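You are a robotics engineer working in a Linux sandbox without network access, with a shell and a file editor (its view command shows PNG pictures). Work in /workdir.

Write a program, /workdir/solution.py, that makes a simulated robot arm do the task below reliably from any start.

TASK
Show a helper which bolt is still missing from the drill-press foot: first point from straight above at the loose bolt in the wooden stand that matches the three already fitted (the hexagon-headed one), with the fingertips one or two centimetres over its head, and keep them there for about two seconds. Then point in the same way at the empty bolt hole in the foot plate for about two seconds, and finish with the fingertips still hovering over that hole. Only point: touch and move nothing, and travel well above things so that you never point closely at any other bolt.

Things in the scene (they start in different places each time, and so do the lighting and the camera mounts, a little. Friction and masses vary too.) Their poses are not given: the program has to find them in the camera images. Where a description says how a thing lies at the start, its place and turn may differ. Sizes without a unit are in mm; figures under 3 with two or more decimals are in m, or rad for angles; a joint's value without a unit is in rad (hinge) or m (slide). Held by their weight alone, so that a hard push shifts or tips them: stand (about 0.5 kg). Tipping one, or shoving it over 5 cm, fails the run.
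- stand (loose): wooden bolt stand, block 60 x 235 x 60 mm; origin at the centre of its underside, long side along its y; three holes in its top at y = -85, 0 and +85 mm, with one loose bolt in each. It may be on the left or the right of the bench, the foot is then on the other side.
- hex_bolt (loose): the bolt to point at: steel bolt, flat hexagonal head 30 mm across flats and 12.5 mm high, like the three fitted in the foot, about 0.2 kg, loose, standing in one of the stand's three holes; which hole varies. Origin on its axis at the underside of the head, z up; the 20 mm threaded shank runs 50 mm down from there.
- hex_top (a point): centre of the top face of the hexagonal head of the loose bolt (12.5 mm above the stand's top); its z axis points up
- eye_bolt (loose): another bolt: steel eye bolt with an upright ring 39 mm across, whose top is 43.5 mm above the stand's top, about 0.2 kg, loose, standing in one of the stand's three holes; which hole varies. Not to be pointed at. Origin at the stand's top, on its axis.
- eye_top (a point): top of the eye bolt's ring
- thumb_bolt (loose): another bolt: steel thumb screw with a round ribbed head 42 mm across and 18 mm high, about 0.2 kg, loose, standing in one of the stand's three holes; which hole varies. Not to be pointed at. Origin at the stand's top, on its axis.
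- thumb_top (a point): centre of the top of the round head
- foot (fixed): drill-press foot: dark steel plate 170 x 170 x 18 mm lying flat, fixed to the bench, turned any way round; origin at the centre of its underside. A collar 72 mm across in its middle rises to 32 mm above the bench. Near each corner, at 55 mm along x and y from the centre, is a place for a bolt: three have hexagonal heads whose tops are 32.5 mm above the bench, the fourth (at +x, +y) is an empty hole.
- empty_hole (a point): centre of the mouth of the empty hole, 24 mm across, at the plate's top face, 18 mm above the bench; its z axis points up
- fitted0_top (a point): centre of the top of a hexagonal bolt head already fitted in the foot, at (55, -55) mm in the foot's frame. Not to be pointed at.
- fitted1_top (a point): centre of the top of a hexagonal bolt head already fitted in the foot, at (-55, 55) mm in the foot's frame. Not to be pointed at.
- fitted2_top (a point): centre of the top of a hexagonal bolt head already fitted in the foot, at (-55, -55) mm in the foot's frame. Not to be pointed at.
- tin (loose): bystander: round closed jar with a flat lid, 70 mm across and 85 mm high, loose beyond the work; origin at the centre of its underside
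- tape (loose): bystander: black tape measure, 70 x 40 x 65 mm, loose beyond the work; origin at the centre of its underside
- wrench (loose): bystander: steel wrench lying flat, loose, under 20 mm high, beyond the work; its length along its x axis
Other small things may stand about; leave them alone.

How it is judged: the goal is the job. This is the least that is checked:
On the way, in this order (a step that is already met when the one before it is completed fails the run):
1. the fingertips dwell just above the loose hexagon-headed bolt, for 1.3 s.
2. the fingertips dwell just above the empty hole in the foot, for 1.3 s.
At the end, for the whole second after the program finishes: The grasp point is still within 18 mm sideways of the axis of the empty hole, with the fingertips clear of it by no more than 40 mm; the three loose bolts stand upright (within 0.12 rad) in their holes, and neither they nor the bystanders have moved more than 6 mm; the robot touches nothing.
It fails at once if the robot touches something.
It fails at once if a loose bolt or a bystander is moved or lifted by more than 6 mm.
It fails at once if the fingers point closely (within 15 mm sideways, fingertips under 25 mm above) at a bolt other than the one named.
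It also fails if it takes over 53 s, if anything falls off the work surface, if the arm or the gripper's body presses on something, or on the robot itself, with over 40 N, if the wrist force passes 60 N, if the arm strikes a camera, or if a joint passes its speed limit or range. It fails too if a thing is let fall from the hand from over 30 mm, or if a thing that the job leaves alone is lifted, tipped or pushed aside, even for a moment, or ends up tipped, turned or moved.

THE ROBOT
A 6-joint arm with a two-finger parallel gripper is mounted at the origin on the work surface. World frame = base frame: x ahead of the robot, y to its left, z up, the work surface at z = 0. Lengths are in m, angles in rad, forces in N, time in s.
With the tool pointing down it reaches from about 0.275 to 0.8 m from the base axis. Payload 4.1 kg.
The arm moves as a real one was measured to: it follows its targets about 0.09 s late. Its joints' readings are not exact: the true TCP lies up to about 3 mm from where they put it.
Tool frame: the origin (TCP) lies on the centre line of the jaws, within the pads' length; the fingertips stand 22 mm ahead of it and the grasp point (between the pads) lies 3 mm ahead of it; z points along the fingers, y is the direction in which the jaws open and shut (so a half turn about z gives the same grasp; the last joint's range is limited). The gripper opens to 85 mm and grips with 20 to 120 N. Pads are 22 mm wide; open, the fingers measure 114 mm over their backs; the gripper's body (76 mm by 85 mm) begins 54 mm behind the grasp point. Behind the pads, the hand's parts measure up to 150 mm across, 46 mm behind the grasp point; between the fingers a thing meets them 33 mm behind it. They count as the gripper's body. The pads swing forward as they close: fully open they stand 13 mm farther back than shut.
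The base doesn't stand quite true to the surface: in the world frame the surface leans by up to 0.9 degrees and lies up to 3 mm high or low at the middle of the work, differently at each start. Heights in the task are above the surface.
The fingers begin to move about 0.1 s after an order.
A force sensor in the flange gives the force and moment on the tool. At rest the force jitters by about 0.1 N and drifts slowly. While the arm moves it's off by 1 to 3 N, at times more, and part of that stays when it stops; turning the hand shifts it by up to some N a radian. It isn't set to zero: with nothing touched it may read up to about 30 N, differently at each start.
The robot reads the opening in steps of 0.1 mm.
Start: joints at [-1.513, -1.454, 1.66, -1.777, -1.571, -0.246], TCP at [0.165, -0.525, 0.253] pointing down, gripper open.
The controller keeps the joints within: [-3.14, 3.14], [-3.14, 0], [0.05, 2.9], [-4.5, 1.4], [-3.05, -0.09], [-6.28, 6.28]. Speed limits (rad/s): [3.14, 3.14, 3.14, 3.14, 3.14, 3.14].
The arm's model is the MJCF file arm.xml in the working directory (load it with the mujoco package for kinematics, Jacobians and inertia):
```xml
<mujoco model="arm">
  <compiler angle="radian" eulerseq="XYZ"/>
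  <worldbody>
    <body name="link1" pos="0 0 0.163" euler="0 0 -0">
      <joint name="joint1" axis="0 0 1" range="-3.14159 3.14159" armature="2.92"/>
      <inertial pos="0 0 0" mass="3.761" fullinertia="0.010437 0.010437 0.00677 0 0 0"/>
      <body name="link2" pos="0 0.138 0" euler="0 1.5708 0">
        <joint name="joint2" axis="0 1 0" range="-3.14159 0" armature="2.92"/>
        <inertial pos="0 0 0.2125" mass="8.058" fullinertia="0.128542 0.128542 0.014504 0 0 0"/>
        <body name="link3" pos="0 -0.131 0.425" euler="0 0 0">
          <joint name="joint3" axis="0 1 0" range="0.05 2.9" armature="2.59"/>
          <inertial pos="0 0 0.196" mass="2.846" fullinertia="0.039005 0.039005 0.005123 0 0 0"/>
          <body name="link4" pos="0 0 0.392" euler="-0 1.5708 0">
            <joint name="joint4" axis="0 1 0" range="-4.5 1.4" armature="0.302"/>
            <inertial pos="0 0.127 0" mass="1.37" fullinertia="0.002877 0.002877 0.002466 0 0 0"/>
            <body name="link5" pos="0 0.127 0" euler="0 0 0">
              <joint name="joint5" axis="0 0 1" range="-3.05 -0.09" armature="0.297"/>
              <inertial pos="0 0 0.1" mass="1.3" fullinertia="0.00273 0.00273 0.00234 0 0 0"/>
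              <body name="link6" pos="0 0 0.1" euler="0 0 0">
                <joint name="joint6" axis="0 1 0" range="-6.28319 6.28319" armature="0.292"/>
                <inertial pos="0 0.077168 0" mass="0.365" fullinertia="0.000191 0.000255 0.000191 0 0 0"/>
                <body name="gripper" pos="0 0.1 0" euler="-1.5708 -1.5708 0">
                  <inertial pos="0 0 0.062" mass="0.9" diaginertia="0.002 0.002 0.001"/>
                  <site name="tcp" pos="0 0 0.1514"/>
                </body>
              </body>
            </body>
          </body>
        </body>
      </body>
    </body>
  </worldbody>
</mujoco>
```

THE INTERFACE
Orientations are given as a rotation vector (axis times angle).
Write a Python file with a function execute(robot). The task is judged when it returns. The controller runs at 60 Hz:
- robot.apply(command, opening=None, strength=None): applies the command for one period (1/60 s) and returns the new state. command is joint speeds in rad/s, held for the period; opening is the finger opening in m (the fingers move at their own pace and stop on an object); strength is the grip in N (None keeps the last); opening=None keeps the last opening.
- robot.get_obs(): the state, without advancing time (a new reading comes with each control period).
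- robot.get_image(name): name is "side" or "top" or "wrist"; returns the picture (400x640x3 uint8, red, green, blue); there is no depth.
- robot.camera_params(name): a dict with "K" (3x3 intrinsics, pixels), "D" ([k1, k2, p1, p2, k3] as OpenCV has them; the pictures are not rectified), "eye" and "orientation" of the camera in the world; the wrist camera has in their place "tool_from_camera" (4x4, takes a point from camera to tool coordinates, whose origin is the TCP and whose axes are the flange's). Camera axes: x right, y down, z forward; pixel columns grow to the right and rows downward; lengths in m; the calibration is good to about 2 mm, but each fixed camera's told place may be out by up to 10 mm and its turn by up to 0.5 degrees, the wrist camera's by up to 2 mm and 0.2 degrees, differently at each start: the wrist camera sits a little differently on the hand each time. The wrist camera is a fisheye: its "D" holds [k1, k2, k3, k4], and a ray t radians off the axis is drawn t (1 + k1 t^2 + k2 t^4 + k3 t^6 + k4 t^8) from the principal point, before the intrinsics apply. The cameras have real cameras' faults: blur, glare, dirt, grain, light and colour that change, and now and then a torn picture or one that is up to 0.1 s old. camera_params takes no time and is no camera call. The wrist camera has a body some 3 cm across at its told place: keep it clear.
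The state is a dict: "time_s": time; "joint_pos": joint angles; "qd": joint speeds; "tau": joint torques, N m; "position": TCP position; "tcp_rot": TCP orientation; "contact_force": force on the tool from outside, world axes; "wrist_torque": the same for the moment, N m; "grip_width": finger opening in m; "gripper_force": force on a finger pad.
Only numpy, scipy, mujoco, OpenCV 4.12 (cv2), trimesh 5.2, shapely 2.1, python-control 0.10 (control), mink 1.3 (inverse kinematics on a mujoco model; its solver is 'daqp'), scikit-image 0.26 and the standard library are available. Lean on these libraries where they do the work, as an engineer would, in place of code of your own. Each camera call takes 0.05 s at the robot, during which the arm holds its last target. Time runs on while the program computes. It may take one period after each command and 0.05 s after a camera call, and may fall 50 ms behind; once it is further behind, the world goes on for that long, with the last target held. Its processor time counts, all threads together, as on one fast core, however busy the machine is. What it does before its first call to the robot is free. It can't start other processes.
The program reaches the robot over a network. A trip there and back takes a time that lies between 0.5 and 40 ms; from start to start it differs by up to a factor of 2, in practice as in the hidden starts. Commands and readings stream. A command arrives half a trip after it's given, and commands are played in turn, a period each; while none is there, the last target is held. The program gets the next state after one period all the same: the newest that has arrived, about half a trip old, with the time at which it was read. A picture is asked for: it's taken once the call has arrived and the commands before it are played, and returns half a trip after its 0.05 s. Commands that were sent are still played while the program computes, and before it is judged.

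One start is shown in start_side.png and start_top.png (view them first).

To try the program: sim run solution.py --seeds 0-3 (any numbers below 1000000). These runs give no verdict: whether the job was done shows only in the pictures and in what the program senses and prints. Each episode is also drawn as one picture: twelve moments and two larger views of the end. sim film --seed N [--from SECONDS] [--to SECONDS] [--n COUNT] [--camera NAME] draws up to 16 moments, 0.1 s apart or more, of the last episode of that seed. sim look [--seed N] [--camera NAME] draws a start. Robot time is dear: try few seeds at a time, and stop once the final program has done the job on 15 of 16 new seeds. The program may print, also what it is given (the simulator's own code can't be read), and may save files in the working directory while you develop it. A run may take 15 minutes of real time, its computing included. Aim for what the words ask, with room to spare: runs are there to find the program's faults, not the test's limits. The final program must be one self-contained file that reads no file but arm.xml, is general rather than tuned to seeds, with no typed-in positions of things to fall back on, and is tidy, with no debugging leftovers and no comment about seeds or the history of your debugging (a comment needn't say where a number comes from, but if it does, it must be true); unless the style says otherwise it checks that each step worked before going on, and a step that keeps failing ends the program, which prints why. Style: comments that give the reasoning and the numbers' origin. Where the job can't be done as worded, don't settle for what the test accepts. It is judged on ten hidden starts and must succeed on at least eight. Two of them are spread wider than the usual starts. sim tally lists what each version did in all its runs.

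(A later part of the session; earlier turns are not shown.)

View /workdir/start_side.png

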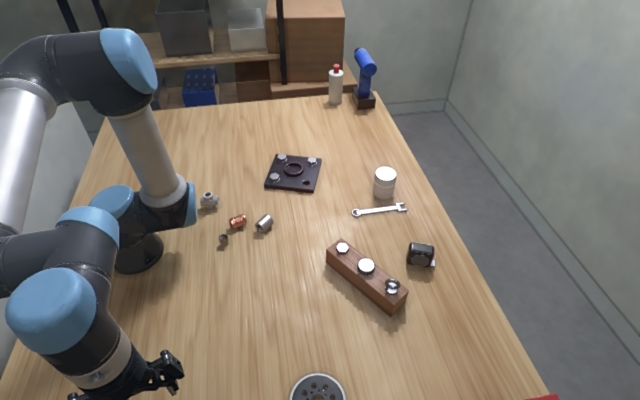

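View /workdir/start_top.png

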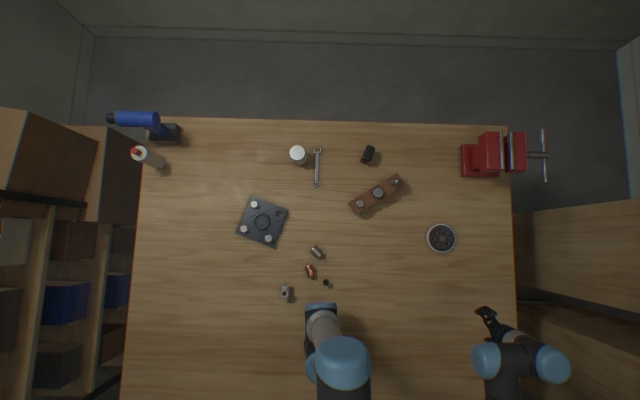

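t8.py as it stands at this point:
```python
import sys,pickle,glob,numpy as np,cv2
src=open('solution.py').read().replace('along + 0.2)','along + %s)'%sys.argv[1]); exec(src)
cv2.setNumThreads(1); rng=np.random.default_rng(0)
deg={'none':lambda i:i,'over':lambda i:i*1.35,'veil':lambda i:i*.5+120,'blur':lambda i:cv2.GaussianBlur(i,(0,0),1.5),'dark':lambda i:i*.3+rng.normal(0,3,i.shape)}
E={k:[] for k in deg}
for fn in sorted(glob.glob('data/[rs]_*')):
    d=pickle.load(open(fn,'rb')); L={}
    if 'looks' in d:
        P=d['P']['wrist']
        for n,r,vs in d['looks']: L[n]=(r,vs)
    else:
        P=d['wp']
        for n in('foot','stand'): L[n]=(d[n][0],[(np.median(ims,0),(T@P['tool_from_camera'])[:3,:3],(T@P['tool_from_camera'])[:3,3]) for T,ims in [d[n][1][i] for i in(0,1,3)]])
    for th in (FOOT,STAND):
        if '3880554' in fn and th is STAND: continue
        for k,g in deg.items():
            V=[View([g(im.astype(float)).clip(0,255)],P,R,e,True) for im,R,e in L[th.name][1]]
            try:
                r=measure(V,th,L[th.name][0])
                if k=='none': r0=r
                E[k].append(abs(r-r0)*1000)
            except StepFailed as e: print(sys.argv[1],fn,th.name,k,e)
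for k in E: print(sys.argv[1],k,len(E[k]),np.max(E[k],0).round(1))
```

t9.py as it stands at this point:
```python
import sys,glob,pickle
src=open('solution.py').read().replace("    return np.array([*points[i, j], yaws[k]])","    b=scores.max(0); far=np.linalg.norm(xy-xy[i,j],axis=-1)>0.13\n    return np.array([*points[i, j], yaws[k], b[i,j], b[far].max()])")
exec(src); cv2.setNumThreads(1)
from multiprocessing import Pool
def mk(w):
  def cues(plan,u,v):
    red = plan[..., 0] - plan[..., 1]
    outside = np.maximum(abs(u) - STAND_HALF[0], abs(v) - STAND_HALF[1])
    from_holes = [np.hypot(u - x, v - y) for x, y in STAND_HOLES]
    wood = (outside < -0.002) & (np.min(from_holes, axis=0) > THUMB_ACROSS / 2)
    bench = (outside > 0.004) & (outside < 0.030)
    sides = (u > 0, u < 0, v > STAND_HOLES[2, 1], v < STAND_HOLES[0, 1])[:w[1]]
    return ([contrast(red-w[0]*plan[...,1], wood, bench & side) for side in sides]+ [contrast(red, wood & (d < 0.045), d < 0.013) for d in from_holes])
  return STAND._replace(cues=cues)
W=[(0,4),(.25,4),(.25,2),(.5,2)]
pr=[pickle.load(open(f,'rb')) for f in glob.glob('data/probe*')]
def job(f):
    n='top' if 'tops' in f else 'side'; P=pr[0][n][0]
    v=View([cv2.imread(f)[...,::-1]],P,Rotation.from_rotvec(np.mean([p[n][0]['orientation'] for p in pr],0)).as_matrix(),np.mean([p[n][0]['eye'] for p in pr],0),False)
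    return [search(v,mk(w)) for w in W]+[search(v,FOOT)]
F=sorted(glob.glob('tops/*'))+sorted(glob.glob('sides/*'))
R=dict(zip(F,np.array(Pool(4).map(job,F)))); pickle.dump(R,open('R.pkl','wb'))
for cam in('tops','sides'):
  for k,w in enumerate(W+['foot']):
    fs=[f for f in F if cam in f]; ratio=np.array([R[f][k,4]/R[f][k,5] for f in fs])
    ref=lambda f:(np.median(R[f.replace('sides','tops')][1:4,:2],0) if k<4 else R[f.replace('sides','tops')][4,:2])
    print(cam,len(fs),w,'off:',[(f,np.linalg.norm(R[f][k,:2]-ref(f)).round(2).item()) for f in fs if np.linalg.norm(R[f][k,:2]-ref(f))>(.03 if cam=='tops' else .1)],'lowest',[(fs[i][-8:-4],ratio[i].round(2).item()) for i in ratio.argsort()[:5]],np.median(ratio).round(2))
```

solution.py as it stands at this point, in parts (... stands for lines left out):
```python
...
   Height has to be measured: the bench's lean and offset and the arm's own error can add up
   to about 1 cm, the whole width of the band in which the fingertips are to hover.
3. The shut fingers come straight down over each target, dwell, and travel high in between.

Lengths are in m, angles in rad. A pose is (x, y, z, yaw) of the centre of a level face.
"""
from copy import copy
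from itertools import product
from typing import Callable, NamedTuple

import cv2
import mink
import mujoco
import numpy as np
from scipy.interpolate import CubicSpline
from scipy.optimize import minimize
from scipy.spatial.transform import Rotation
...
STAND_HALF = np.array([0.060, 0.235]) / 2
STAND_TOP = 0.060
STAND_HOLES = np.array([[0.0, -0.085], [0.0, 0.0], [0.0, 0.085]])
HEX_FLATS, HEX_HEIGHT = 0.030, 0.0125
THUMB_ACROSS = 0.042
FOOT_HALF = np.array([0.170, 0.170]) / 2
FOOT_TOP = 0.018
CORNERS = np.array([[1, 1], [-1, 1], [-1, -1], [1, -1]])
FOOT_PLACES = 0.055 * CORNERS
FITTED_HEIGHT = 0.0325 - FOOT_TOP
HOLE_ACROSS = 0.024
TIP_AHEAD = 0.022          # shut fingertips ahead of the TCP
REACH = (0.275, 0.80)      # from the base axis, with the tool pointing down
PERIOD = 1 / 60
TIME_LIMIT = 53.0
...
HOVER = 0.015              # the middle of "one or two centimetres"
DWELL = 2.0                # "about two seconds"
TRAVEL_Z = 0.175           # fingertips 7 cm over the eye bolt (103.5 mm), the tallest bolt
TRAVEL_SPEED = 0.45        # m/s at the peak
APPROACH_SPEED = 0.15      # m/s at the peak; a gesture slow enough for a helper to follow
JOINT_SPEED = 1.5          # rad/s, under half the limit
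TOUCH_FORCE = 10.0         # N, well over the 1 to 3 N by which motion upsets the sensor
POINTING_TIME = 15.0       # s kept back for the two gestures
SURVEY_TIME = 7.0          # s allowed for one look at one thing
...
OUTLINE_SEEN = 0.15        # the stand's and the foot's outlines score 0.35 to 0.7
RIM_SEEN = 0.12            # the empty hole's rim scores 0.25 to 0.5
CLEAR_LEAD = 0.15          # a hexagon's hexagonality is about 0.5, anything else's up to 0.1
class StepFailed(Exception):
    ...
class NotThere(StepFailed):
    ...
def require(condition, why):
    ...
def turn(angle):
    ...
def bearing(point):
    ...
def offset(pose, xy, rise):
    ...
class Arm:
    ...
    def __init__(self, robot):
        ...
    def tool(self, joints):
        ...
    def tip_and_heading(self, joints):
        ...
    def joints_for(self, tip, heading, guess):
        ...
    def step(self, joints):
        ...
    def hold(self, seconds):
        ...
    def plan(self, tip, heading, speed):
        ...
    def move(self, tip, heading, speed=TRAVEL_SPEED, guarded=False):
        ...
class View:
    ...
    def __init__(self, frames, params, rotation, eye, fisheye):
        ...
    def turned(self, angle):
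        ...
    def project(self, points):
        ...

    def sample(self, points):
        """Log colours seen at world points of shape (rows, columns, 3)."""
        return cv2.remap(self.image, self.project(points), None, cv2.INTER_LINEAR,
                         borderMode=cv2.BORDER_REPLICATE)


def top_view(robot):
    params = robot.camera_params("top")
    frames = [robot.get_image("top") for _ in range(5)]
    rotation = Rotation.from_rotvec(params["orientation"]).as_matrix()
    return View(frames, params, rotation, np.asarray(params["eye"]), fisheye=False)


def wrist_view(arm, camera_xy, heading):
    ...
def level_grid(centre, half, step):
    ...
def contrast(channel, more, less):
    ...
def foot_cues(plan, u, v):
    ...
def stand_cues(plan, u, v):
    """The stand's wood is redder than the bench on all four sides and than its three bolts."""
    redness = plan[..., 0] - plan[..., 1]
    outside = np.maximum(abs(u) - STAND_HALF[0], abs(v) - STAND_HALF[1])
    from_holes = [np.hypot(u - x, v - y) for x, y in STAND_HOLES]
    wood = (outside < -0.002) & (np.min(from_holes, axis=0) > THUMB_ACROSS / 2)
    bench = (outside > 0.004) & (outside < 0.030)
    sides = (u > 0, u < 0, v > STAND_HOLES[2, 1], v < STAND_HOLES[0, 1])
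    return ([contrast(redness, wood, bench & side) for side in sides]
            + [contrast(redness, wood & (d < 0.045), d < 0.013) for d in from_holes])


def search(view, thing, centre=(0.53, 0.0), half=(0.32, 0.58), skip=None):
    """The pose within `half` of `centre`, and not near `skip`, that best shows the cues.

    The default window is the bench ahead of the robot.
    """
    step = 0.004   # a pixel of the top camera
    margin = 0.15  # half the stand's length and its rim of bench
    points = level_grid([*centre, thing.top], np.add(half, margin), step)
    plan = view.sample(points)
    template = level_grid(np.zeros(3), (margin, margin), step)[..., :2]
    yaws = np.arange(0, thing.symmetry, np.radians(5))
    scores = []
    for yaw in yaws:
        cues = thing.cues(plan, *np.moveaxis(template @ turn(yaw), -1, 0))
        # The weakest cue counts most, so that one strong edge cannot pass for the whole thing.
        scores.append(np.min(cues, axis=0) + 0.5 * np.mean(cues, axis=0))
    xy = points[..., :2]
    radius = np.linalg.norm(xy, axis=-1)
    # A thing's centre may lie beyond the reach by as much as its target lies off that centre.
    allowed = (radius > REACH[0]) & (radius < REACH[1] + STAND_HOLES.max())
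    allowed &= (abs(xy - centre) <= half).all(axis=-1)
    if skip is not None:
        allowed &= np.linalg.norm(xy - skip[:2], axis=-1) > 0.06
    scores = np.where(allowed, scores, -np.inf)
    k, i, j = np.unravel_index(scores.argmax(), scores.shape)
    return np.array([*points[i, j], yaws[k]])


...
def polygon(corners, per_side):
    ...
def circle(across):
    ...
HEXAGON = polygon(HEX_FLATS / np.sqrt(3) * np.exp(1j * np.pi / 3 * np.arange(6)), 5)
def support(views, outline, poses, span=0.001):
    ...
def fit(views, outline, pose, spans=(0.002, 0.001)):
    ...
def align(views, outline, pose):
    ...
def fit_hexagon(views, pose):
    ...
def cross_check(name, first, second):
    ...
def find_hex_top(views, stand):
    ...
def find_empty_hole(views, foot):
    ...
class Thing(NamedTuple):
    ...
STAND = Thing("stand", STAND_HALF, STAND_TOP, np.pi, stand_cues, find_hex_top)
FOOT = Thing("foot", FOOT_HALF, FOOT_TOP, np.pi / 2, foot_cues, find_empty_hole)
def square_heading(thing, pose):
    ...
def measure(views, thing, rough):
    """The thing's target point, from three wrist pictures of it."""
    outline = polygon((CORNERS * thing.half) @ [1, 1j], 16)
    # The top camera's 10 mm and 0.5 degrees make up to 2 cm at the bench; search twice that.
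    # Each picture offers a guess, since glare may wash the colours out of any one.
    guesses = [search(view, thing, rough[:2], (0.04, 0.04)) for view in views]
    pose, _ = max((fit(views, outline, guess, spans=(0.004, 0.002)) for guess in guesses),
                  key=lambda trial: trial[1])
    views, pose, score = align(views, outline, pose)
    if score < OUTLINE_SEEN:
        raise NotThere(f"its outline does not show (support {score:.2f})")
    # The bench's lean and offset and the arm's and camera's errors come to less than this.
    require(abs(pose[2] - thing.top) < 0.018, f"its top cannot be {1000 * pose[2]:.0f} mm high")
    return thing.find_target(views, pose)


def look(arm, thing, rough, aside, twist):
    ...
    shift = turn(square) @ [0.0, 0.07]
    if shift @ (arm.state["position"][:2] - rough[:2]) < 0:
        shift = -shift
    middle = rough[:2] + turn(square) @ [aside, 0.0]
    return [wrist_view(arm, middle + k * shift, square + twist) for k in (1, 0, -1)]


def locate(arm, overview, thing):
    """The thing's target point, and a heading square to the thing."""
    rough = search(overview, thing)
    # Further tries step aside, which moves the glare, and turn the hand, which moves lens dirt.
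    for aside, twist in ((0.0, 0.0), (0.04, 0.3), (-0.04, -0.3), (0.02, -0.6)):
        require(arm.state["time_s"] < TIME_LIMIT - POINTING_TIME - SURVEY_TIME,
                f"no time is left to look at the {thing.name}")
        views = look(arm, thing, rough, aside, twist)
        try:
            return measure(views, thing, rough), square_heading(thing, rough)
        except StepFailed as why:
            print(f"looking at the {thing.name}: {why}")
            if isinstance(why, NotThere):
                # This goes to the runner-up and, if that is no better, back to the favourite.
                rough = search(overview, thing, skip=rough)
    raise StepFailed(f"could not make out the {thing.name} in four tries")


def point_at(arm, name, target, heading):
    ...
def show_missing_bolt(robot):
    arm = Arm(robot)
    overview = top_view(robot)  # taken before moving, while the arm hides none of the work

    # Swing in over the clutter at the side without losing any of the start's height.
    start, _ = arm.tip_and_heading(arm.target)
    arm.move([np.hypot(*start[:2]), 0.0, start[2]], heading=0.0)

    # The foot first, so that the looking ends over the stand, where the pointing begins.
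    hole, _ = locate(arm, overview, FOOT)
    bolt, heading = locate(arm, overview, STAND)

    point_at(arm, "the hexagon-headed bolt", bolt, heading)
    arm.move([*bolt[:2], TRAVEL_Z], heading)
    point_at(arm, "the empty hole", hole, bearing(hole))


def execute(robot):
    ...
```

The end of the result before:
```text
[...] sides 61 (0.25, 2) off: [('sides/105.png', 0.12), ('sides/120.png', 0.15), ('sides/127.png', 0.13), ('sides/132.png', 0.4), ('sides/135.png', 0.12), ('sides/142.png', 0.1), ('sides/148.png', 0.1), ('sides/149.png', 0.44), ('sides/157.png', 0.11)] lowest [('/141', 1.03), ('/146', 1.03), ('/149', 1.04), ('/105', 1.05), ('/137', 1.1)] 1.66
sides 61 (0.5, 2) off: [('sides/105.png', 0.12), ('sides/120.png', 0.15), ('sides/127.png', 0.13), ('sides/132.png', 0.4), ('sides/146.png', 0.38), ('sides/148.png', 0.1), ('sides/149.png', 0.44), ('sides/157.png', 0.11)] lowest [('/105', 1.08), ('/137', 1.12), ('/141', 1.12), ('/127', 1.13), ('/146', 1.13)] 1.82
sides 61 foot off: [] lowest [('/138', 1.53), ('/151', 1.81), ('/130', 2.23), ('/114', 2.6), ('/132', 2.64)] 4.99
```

```bash
cd /workdir; python - <<'E'
s=open('solution.py').read()
def rep(a,b):
    global s
    assert s.count(a)==1,a
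    s=s.replace(a,b)
rep('''    """The stand's wood is redder than the bench on all four sides and than its three bolts."""
    redness = plan[..., 0] - plan[..., 1]
''','''    """The stand's wood is browner than the bench on either side, and redder than its bolts.

    Brown means both red and dark: haze weakens the one sign and glare the other. Darkness has
    the smaller weight because any shadow has it too.
    """
    redness = plan[..., 0] - plan[..., 1]
    brownness = redness - 0.3 * plan[..., 1]
''')
rep('''    sides = (u > 0, u < 0, v > STAND_HOLES[2, 1], v < STAND_HOLES[0, 1])
    return ([contrast(redness, wood, bench & side) for side in sides]''','''    return ([contrast(brownness, wood, bench & side) for side in (u > 0, u < 0)]''')
rep('skip=None):','skip=()):')
rep('and not near `skip`','and not near any in `skip`')
rep('''    if skip is not None:
        allowed &= np.linalg.norm(xy - skip[:2], axis=-1) > 0.06''','''    for place in skip:
        # The centres of the stand and the foot can be no closer than this.
        allowed &= np.linalg.norm(xy - place[:2], axis=-1) > FOOT_HALF[0] + STAND_HALF[0]''')
rep('''def locate(arm, overview, thing):
    """The thing's target point, and a heading square to the thing."""
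    rough = search(overview, thing)
''','''def locate(arm, overviews, thing, taken=()):
    """The thing's target point and rough pose. It is not sought at the places `taken`."""
    suggestions = suggest(overviews, thing, taken)
    rough = next(suggestions)
''')
rep('''def locate(''','''def suggest(overviews, thing, taken):
    """Rough poses worth a close look, the likeliest first."""
    top, side = overviews
    favourite = search(top, thing, skip=taken)
    yield favourite
    # The side camera's slant makes it less sure, but it does not share the top one's faults.
    second = search(side, thing, skip=taken)
    yield second
    yield search(top, thing, skip=[*taken, favourite, second])
    yield from repeat(favourite)


def locate(''')
rep('import product','import product, repeat')
rep('return measure(views, thing, rough), square_heading(thing, rough)','return measure(views, thing, rough), rough')
rep('''                # This goes to the runner-up and, if that is no better, back to the favourite.
                rough = search(overview, thing, skip=rough)''','''                rough = next(suggestions)''')
rep('''def top_view(robot):
    params = robot.camera_params("top")
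    frames = [robot.get_image("top")''','''def fixed_view(robot, name):
    params = robot.camera_params(name)
    frames = [robot.get_image(name)''')
rep('''    overview = top_view(robot)  # taken before moving, while the arm hides none of the work
''','''    # Taken before moving, while the arm hides none of the work.
    overviews = fixed_view(robot, "top"), fixed_view(robot, "side")
''')
rep('''    hole, _ = locate(arm, overview, FOOT)
    bolt, heading = locate(arm, overview, STAND)

''','''    hole, foot = locate(arm, overviews, FOOT)
    bolt, stand = locate(arm, overviews, STAND, taken=[foot])

    heading = square_heading(STAND, stand)
''')
open('solution.py','w').write(s)
E
cat > t9.py <<'E'
import sys,glob,pickle
src=open('solution.py').read().replace("    return np.array([*points[i, j], yaws[k]])","    b=scores.max(0); far=np.linalg.norm(xy-xy[i,j],axis=-1)>0.13\n    return np.array([*points[i, j], yaws[k], b[i,j], b[far].max()])")
exec(src); cv2.setNumThreads(1)
from multiprocessing import Pool
pr=[pickle.load(open(f,'rb')) for f in glob.glob('data/probe*')]
def job(f):
    n='top' if 'tops' in f else 'side'; P=pr[0][n][0]
    v=View([cv2.imread(f)[...,::-1]],P,Rotation.from_rotvec(np.mean([p[n][0]['orientation'] for p in pr],0)).as_matrix(),np.mean([p[n][0]['eye'] for p in pr],0),False)
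    r=search(v,STAND,skip=[search(v,FOOT)]); g=level_grid(np.zeros(3),(.06,.15),.002); g[...,:2]=g[...,:2]@turn(r[3]).T
    im=np.exp(v.sample(g+r[:3]))-10
    return r,(im*130/im.mean()).clip(0,255).astype(np.uint8)
F=sorted(glob.glob('tops/*'))+sorted(glob.glob('sides/*')); O=Pool(4).map(job,F)
for cam in('tops','sides'): print(sorted((round(float(r[4]/r[5]),2),f) for f,(r,_) in zip(F,O) if cam in f)[:6])
I=[o[1] for o in O]; I=I[:169]+[I[0]*0]*11+I[169:]+[I[0]*0]*11
cv2.imwrite('m.png',np.vstack([np.hstack(I[i:i+12]) for i in range(0,252,12)])[...,::-1])
E
python t9.py; python t8.py 0.2
```

View /workdir/m.png

```text
[(1.03, 'tops/123.png'), (1.04, 'tops/49.png'), (1.05, 'tops/163.png'), (1.09, 'tops/105.png'), (1.13, 'tops/39.png'), (1.22, 'tops/112.png')]
[(1.04, 'sides/141.png'), (1.06, 'sides/105.png'), (1.06, 'sides/151.png'), (1.11, 'sides/146.png'), (1.12, 'sides/127.png'), (1.16, 'sides/137.png')]
0.2 data/r_4034333.pkl stand over its outline does not show (support 0.13)
0.2 none 19 [0. 0. 0.]
0.2 over 18 [0.8 1.5 2.1]
0.2 veil 19 [1.4 1.5 2.9]
0.2 blur 19 [2.7 1.6 2.3]
0.2 dark 19 [1.6 1.6 3. ]
```

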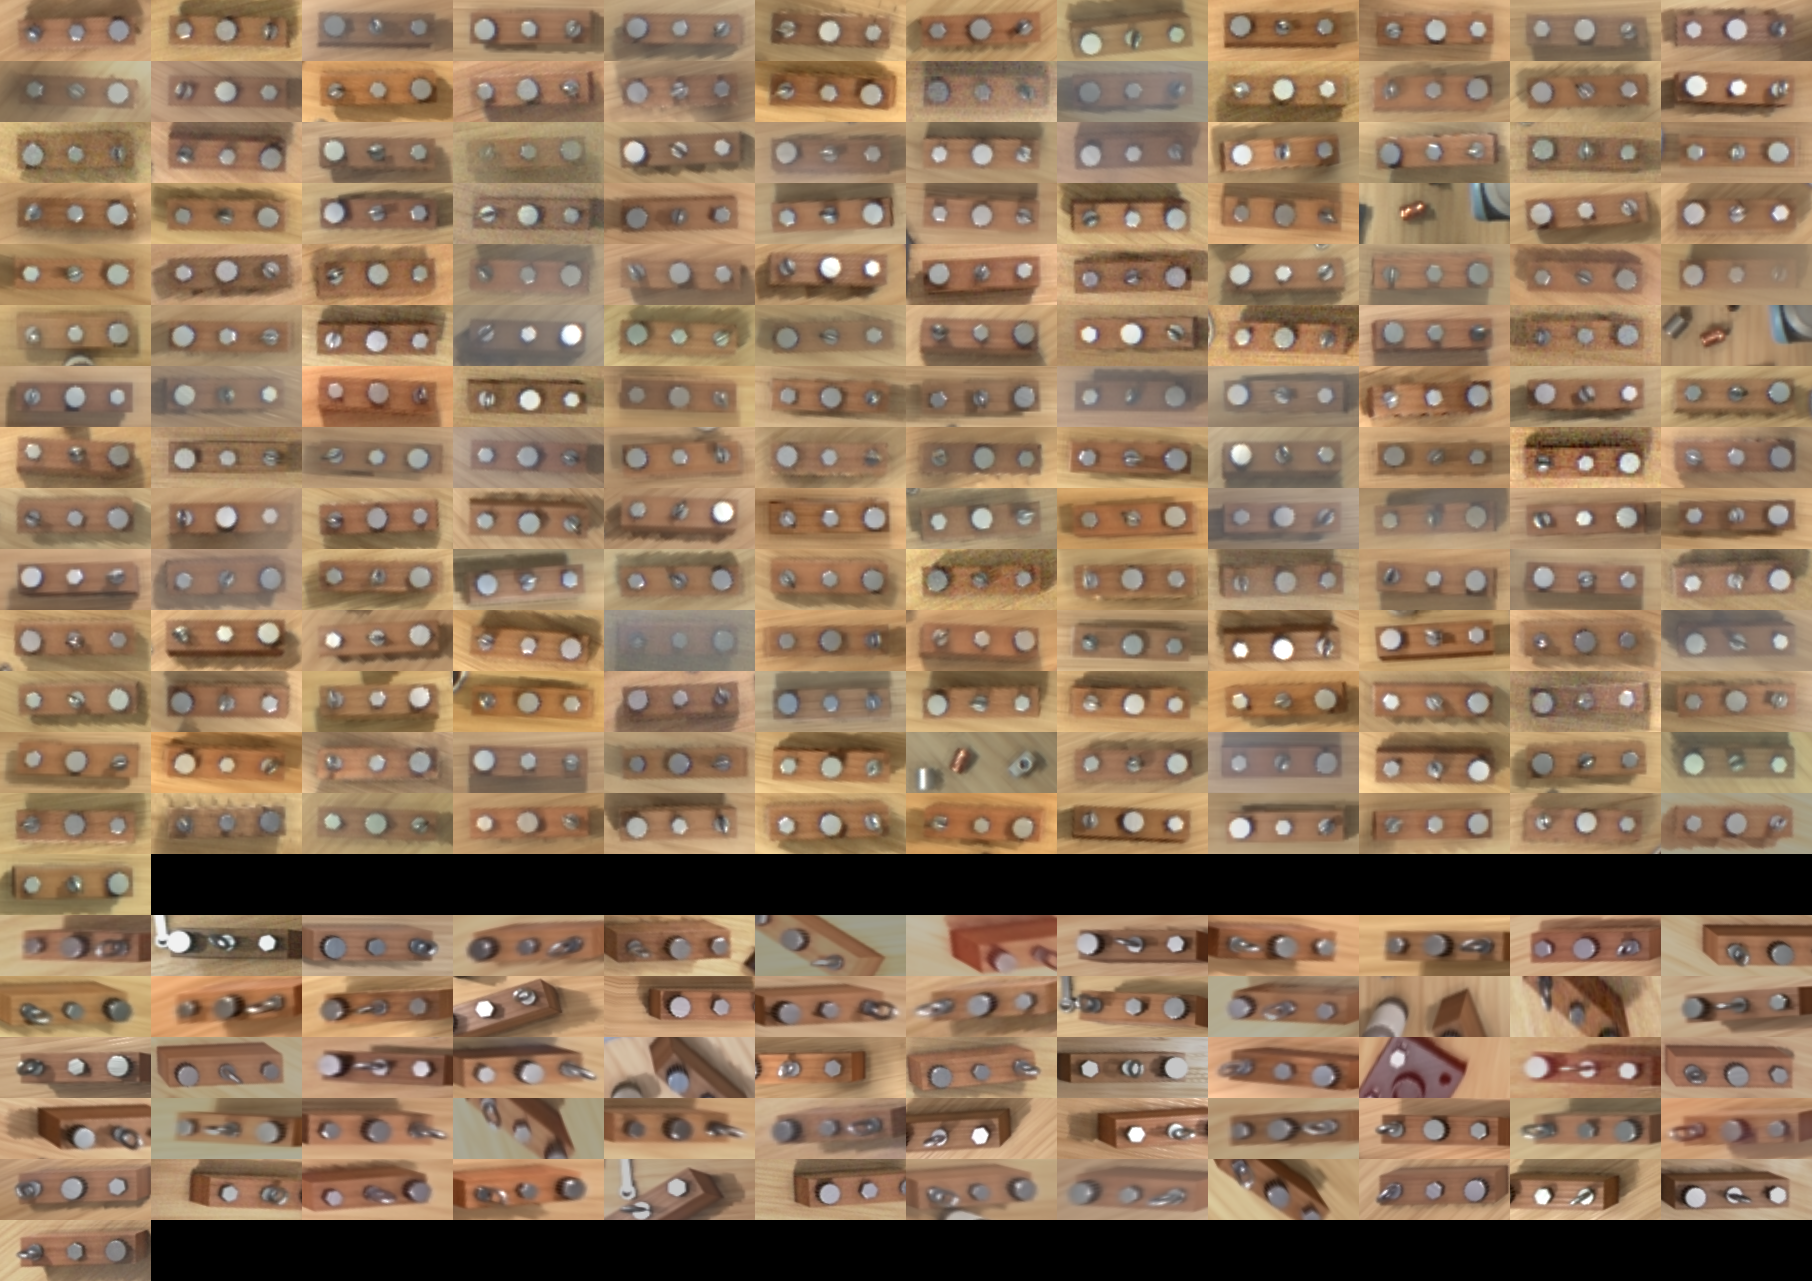

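```bash
cd /workdir; python - <<'E'
s=open('solution.py').read()
i=s.index("    # The side camera's slant"); j=s.index('    yield from repeat')
s=s[:i]+'''    yield search(top, thing, skip=[*taken, favourite])
    # The side camera's slant makes it less sure, but it does not share the top one's faults.
    yield search(side, thing, skip=taken)
'''+s[j:]
s=s.replace('+ 0.5 * np.mean(cues','+ 0.15 * np.mean(cues')
open('solution.py','w').write(s)
E
python t9.py; python t8.py 0.2
```

View /workdir/m.png

```text
[(1.01, 'tops/123.png'), (1.02, 'tops/163.png'), (1.06, 'tops/117.png'), (1.07, 'tops/108.png'), (1.07, 'tops/112.png'), (1.07, 'tops/44.png')]
[(1.03, 'sides/141.png'), (1.04, 'sides/137.png'), (1.04, 'sides/146.png'), (1.09, 'sides/105.png'), (1.11, 'sides/151.png'), (1.13, 'sides/114.png')]
0.2 data/r_4034333.pkl stand over no one head is clearly hexagonal: [0.06 0.06 0.03]
0.2 none 19 [0. 0. 0.]
0.2 over 18 [1.1 1.5 2.1]
0.2 veil 19 [1.4 1.5 2.9]
0.2 blur 19 [2.7 1.6 2.3]
0.2 dark 19 [1.6 1.6 3. ]
```

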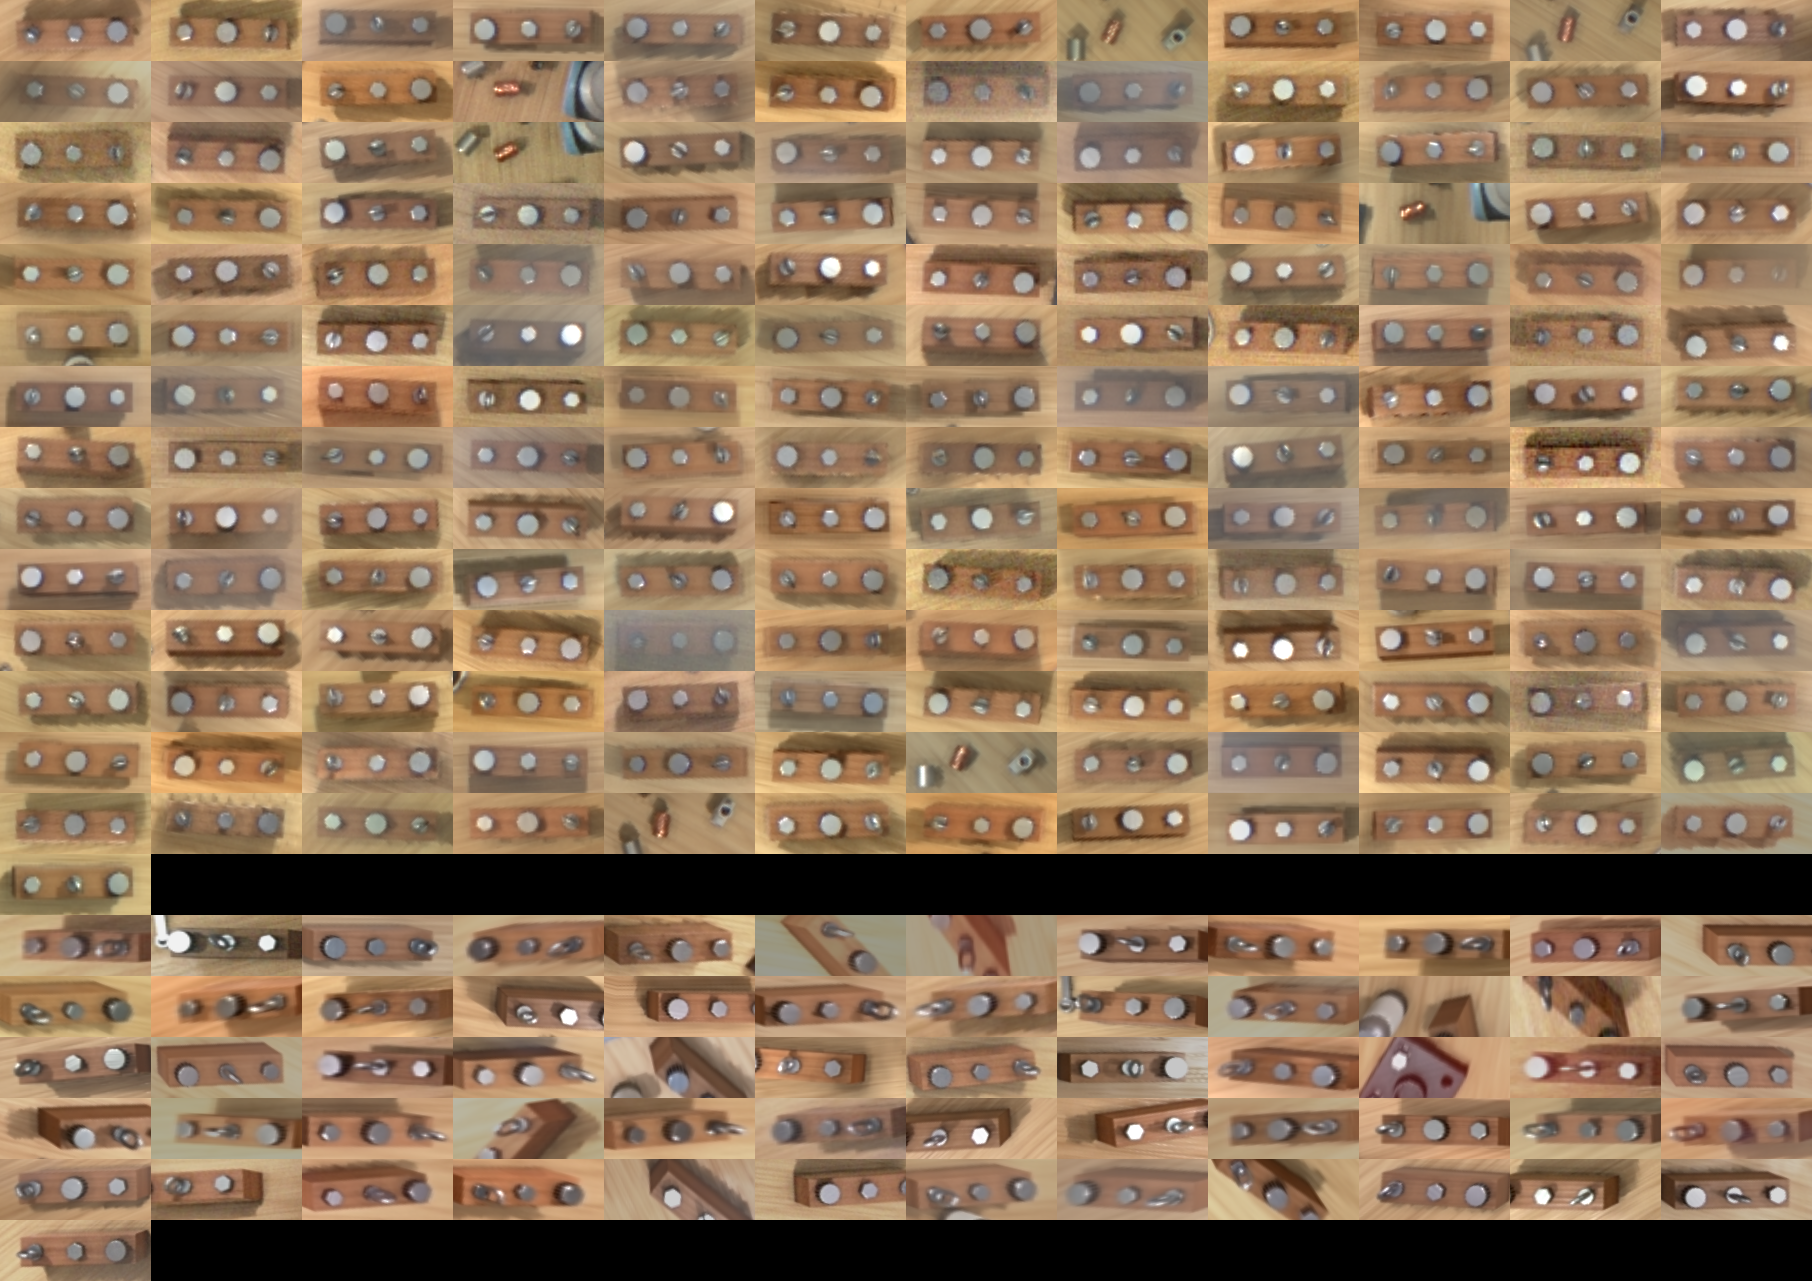

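```bash
cd /workdir; python - <<'E'
s=open('solution.py').read()
s=s.replace('+ 0.15 * np.mean(cues','+ 0.5 * np.mean(cues')
i=s.index("    # A thing's centre may"); j=s.index('    allowed &= (abs')
s=s[:i]+'''    # The work is laid out to be reached: its centre is not at the very inner edge of the reach,
    # nor so far beyond the outer edge that even its nearest bolt is too far.
    allowed = (radius > REACH[0] + 0.05) & (radius < REACH[1] + STAND_HOLES.max())
'''+s[j:]
open('solution.py','w').write(s)
E
rm sides/1[1-5]*.png; for s in $(seq 300 358); do cp $(sim look --seed $s --camera top | awk '{print $2}') tops/$s.png; done
sed -i 's/I=I\[:169\].*/I=I[:228]/; s/range(0,252,12)/range(0,228,12)/' t9.py; python t9.py
```

View /workdir/m.png

```text
[(1.06, 'tops/14.png'), (1.32, 'tops/166.png'), (1.32, 'tops/215.png'), (1.36, 'tops/127.png'), (1.38, 'tops/146.png'), (1.44, 'tops/117.png')]
[(1.06, 'sides/105.png'), (1.39, 'sides/1007.png'), (1.67, 'sides/103.png'), (1.84, 'sides/100.png'), (1.93, 'sides/104.png'), (1.95, 'sides/107.png')]
```

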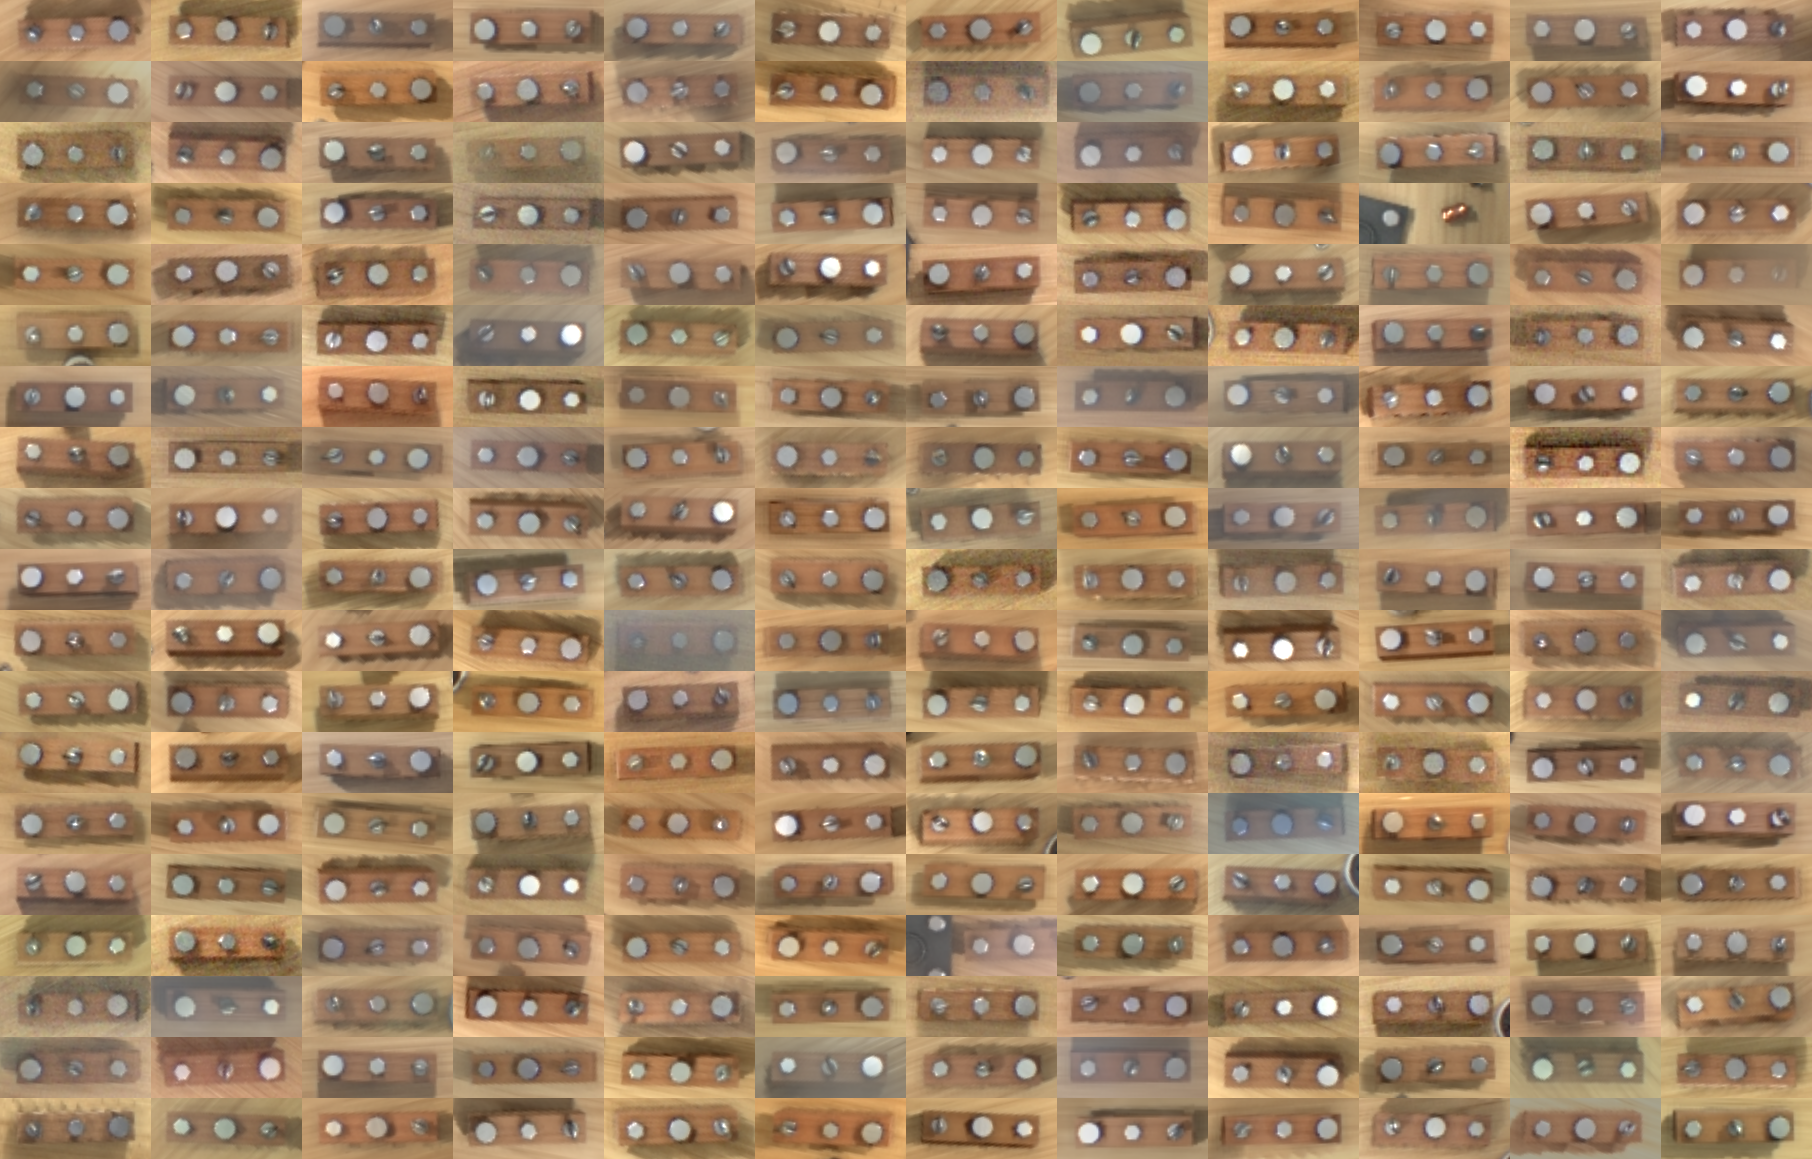

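```bash
cd /workdir; python - <<'E'
s=open('solution.py').read()
a="    # The top camera's 10 mm and 0.5 degrees make up to 2 cm at the bench; search twice that.\n"
assert a in s
s=s.replace(a,"    # The window allows for a match that is off by one hole (85 mm) and for the top camera's\n    # 10 mm and 0.5 degrees, which make up to 2 cm at the bench.\n").replace('rough[:2], (0.04, 0.04))','rough[:2], (0.105, 0.105))')
open('solution.py','w').write(s)
E
python t8.py 0.2; S=$(python -c "import glob;print(sorted(glob.glob('tops/*'))[186][5:-4])"); sim run solution.py --seeds 14,$S,1007
```

```text
0.2 data/r_4034333.pkl stand over no one head is clearly hexagonal: [0.04 0.04 0.05]
0.2 data/s_3977199.pkl stand over its outline does not show (support 0.14)
0.2 none 19 [0. 0. 0.]
0.2 over 17 [0.8 1.5 2.1]
0.2 veil 19 [1.4 1.5 2.9]
0.2 blur 19 [2.7 1.6 2.3]
0.2 dark 19 [1.6 1.6 3. ]
seed 14: ran (25.47 s, 3.0 s of it while the program computed)
  peaks (forces smoothed over 0.04 s; joint_speed as a share of its limit): {'wrist_N': 2.29, 'joint_speed': 0.41}
  printed:
    15.9 s: pointing at the hexagon-headed bolt at [ 0.6158 -0.0638  0.0718]
    22.2 s: pointing at the empty hole at [0.4494 0.1796 0.0165]
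seed 340: ran (24.39 s, 3.17 s of it while the program computed)
  peaks (forces smoothed over 0.04 s; joint_speed as a share of its limit): {'wrist_N': 2.43, 'joint_speed': 0.44}
  printed:
    15.2 s: pointing at the hexagon-headed bolt at [0.4826 0.0112 0.0688]
    21.1 s: pointing at the empty hole at [ 0.4979 -0.1965  0.0163]
seed 1007: ran (26.89 s, 3.06 s of it while the program computed)
  peaks (forces smoothed over 0.04 s; joint_speed as a share of its limit): {'wrist_N': 1.66, 'joint_speed': 0.46}
  printed:
    16.4 s: pointing at the hexagon-headed bolt at [ 0.5877 -0.2348  0.0714]
    23.6 s: pointing at the empty hole at [0.4846 0.2608 0.0143]
seed 14 drawn, picture: /workdir/pics/film_23_14.png
seed 340 drawn, picture: /workdir/pics/film_23_340.png
seed 1007 drawn, picture: /workdir/pics/film_23_1007.png
3 run
```

```bash
cd /workdir; md5sum solution.py; sim run solution.py --seeds 2000-2007 > run2.txt; grep -v drawn run2.txt; if ! grep -q stopped run2.txt; then sim run solution.py --seeds 2008-2015 | tee -a run2.txt | grep -v drawn; fi; sim film --seed 2000 --from 17 --to 18 --n 1 --camera wrist; python -c "
import cv2,glob
for f in glob.glob('pics/part*'): print(f,cv2.imread(f).shape)"
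```

```text
96fb2d75e7b8d1518174f8895f4828a8  solution.py
seed 2000: ran (26.29 s, 3.07 s of it while the program computed)
  peaks (forces smoothed over 0.04 s; joint_speed as a share of its limit): {'wrist_N': 1.46, 'joint_speed': 0.46}
  printed:
    16.1 s: pointing at the hexagon-headed bolt at [ 0.6645 -0.2132  0.0779]
    23.0 s: pointing at the empty hole at [0.6308 0.2381 0.019 ]
seed 2001: ran (26.25 s, 3.12 s of it while the program computed)
  peaks (forces smoothed over 0.04 s; joint_speed as a share of its limit): {'wrist_N': 2.49, 'joint_speed': 0.47}
  printed:
    16.2 s: pointing at the hexagon-headed bolt at [ 0.5652 -0.1612  0.0717]
    22.9 s: pointing at the empty hole at [0.4644 0.2194 0.012 ]
seed 2002: ran (27.34 s, 3.12 s of it while the program computed)
  peaks (forces smoothed over 0.04 s; joint_speed as a share of its limit): {'wrist_N': 1.72, 'joint_speed': 0.38}
  printed:
    16.7 s: pointing at the hexagon-headed bolt at [ 0.4892 -0.3349  0.0739]
    24.0 s: pointing at the empty hole at [0.5302 0.2397 0.0203]
seed 2003: ran (27.52 s, 3.1 s of it while the program computed)
  peaks (forces smoothed over 0.04 s; joint_speed as a share of its limit): {'wrist_N': 1.73, 'joint_speed': 0.46}
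  printed:
    17.1 s: pointing at the hexagon-headed bolt at [ 0.4979 -0.3282  0.0698]
    24.2 s: pointing at the empty hole at [0.525  0.1514 0.0132]
seed 2004: ran (27.13 s, 2.98 s of it while the program computed)
  peaks (forces smoothed over 0.04 s; joint_speed as a share of its limit): {'wrist_N': 2.35, 'joint_speed': 0.33}
  printed:
    16.2 s: pointing at the hexagon-headed bolt at [ 0.4348 -0.3639  0.0716]
    23.8 s: pointing at the empty hole at [0.5394 0.2549 0.0184]
seed 2005: ran (25.3 s, 3.07 s of it while the program computed)
  peaks (forces smoothed over 0.04 s; joint_speed as a share of its limit): {'wrist_N': 2.17, 'joint_speed': 0.3}
  printed:
    15.9 s: pointing at the hexagon-headed bolt at [0.6722 0.0581 0.073 ]
    22.0 s: pointing at the empty hole at [ 0.5014 -0.1305  0.0139]
seed 2006: ran (25.17 s, 3.03 s of it while the program computed)
  peaks (forces smoothed over 0.04 s; joint_speed as a share of its limit): {'wrist_N': 2.19, 'joint_speed': 0.45}
  printed:
    15.9 s: pointing at the hexagon-headed bolt at [0.6782 0.1234 0.0698]
    21.9 s: pointing at the empty hole at [ 0.6161 -0.0921  0.0172]
seed 2007: ran (27.22 s, 3.02 s of it while the program computed)
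  peaks (forces smoothed over 0.04 s; joint_speed as a share of its limit): {'wrist_N': 2.29, 'joint_speed': 0.32}
  printed:
    17.1 s: pointing at the hexagon-headed bolt at [ 0.4914 -0.2297  0.067 ]
    23.9 s: pointing at the empty hole at [0.4864 0.2158 0.0199]
8 run
seed 2008: ran (27.12 s, 3.0 s of it while the program computed)
  peaks (forces smoothed over 0.04 s; joint_speed as a share of its limit): {'wrist_N': 1.58, 'joint_speed': 0.46}
  printed:
    16.5 s: pointing at the hexagon-headed bolt at [ 0.5763 -0.2965  0.0692]
    23.8 s: pointing at the empty hole at [0.5043 0.2571 0.0172]
seed 2009: ran (28.09 s, 3.22 s of it while the program computed)
  peaks (forces smoothed over 0.04 s; joint_speed as a share of its limit): {'wrist_N': 1.93, 'joint_speed': 0.44}
  printed:
    17.5 s: pointing at the hexagon-headed bolt at [0.4861 0.24   0.0739]
    24.8 s: pointing at the empty hole at [ 0.6318 -0.2765  0.0173]
seed 2010: ran (28.57 s, 3.06 s of it while the program computed)
  peaks (forces smoothed over 0.04 s; joint_speed as a share of its limit): {'wrist_N': 1.85, 'joint_speed': 0.32}
  printed:
    17.2 s: pointing at the hexagon-headed bolt at [0.5898 0.3955 0.0701]
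    25.3 s: pointing at the empty hole at [ 0.3737 -0.3034  0.0142]
seed 2011: ran (25.87 s, 3.12 s of it while the program computed)
  peaks (forces smoothed over 0.04 s; joint_speed as a share of its limit): {'wrist_N': 1.74, 'joint_speed': 0.46}
  printed:
    16.1 s: pointing at the hexagon-headed bolt at [ 0.4573 -0.1588  0.0692]
    22.6 s: pointing at the empty hole at [0.4062 0.1875 0.0187]
seed 2012: ran (26.16 s, 3.17 s of it while the program computed)
  peaks (forces smoothed over 0.04 s; joint_speed as a share of its limit): {'wrist_N': 2.24, 'joint_speed': 0.28}
  printed:
    16.3 s: pointing at the hexagon-headed bolt at [0.4146 0.0996 0.0699]
    22.9 s: pointing at the empty hole at [ 0.6306 -0.2216  0.0209]
seed 2013: ran (26.64 s, 3.17 s of it while the program computed)
  peaks (forces smoothed over 0.04 s; joint_speed as a share of its limit): {'wrist_N': 2.12, 'joint_speed': 0.38}
  printed:
    16.9 s: pointing at the hexagon-headed bolt at [ 0.5934 -0.1222  0.0712]
    23.3 s: pointing at the empty hole at [0.469  0.1934 0.0195]
seed 2014: ran (25.81 s, 2.98 s of it while the program computed)
  peaks (forces smoothed over 0.04 s; joint_speed as a share of its limit): {'wrist_N': 2.19, 'joint_speed': 0.32}
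  printed:
    15.9 s: pointing at the hexagon-headed bolt at [0.6546 0.2739 0.0725]
    22.5 s: pointing at the empty hole at [ 0.4889 -0.0582  0.0147]
seed 2015: ran (25.57 s, 3.02 s of it while the program computed)
  peaks (forces smoothed over 0.04 s; joint_speed as a share of its limit): {'wrist_N': 2.23, 'joint_speed': 0.47}
  printed:
    15.9 s: pointing at the hexagon-headed bolt at [ 0.4999 -0.0963  0.0704]
    22.3 s: pointing at the empty hole at [0.492  0.105  0.0155]
8 run
picture: /workdir/pics/part_1_2000.png
pics/part_0_1000.png (450, 1200, 3)
pics/part_1_2000.png (450, 1200, 3)
```

```bash
cd /workdir; cat > chk.py <<'E'
import re,subprocess,cv2,numpy as np
txt=open('run2.txt').read(); T=[]
for s,a,b in re.findall(r'seed (\d+): ran.*?([\d.]+) s: pointing.*?([\d.]+) s: pointing',txt,re.S):
    p=subprocess.run(f'sim film --seed {s} --from {float(a)+1:.1f} --to {float(b)+2:.1f} --n 2 --camera wrist',shell=True,capture_output=True,text=True).stdout.split()[-1]
    im=cv2.imread(p); h,w=im.shape[:2]
    t=np.hstack([im[170:330,k*w//2+w//4-125:k*w//2+w//4+115] for k in(0,1)]); cv2.putText(t,s,(3,14),0,.5,(0,0,255),2); T.append(t)
print(im.shape,len(T)); cv2.imwrite('m.png',np.vstack([np.hstack(T[i:i+4]) for i in range(0,16,4)]))
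E
python chk.py; md5sum solution.py; sim tally
```

View /workdir/m.png

```text
(450, 1200, 3) 16
96fb2d75e7b8d1518174f8895f4828a8  solution.py
version 1, probe.py: 2 runs, on seeds 0-1; peak wrist force 0 N, highest fall 0 mm, largest shift of a thing to be left alone 0 mm
version 2, survey.py: 4 runs, on seeds 8,11,32,39; peak wrist force 2 N, highest fall 0 mm, largest shift of a thing to be left alone 0 mm
version 3, dev.py: 4 runs, on seeds 2,21,44,56; peak wrist force 2 N, highest fall 0 mm, largest shift of a thing to be left alone 0 mm
version 4, dev.py: 2 runs, on seeds 24,41; peak wrist force 2 N, highest fall 0 mm, largest shift of a thing to be left alone 0 mm
version 5, solution.py: 8 runs, on seeds 1000-1007; peak wrist force 2 N, highest fall 0 mm, largest shift of a thing to be left alone 0 mm
version 6, solution.py as it stands: 19 runs, on seeds 14,340,1007,2000-2015; peak wrist force 2 N, highest fall 0 mm, largest shift of a thing to be left alone 0 mm
```

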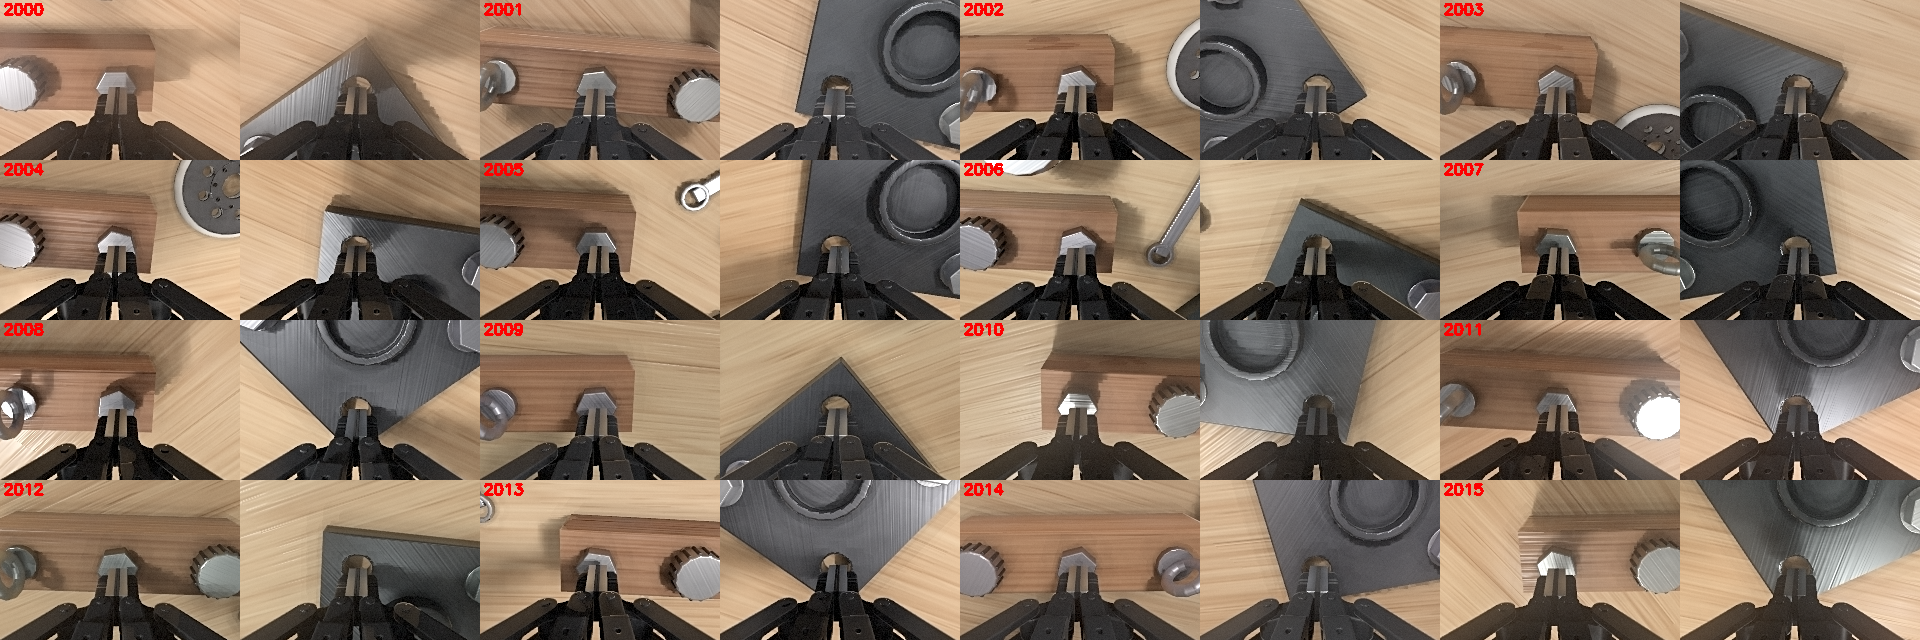

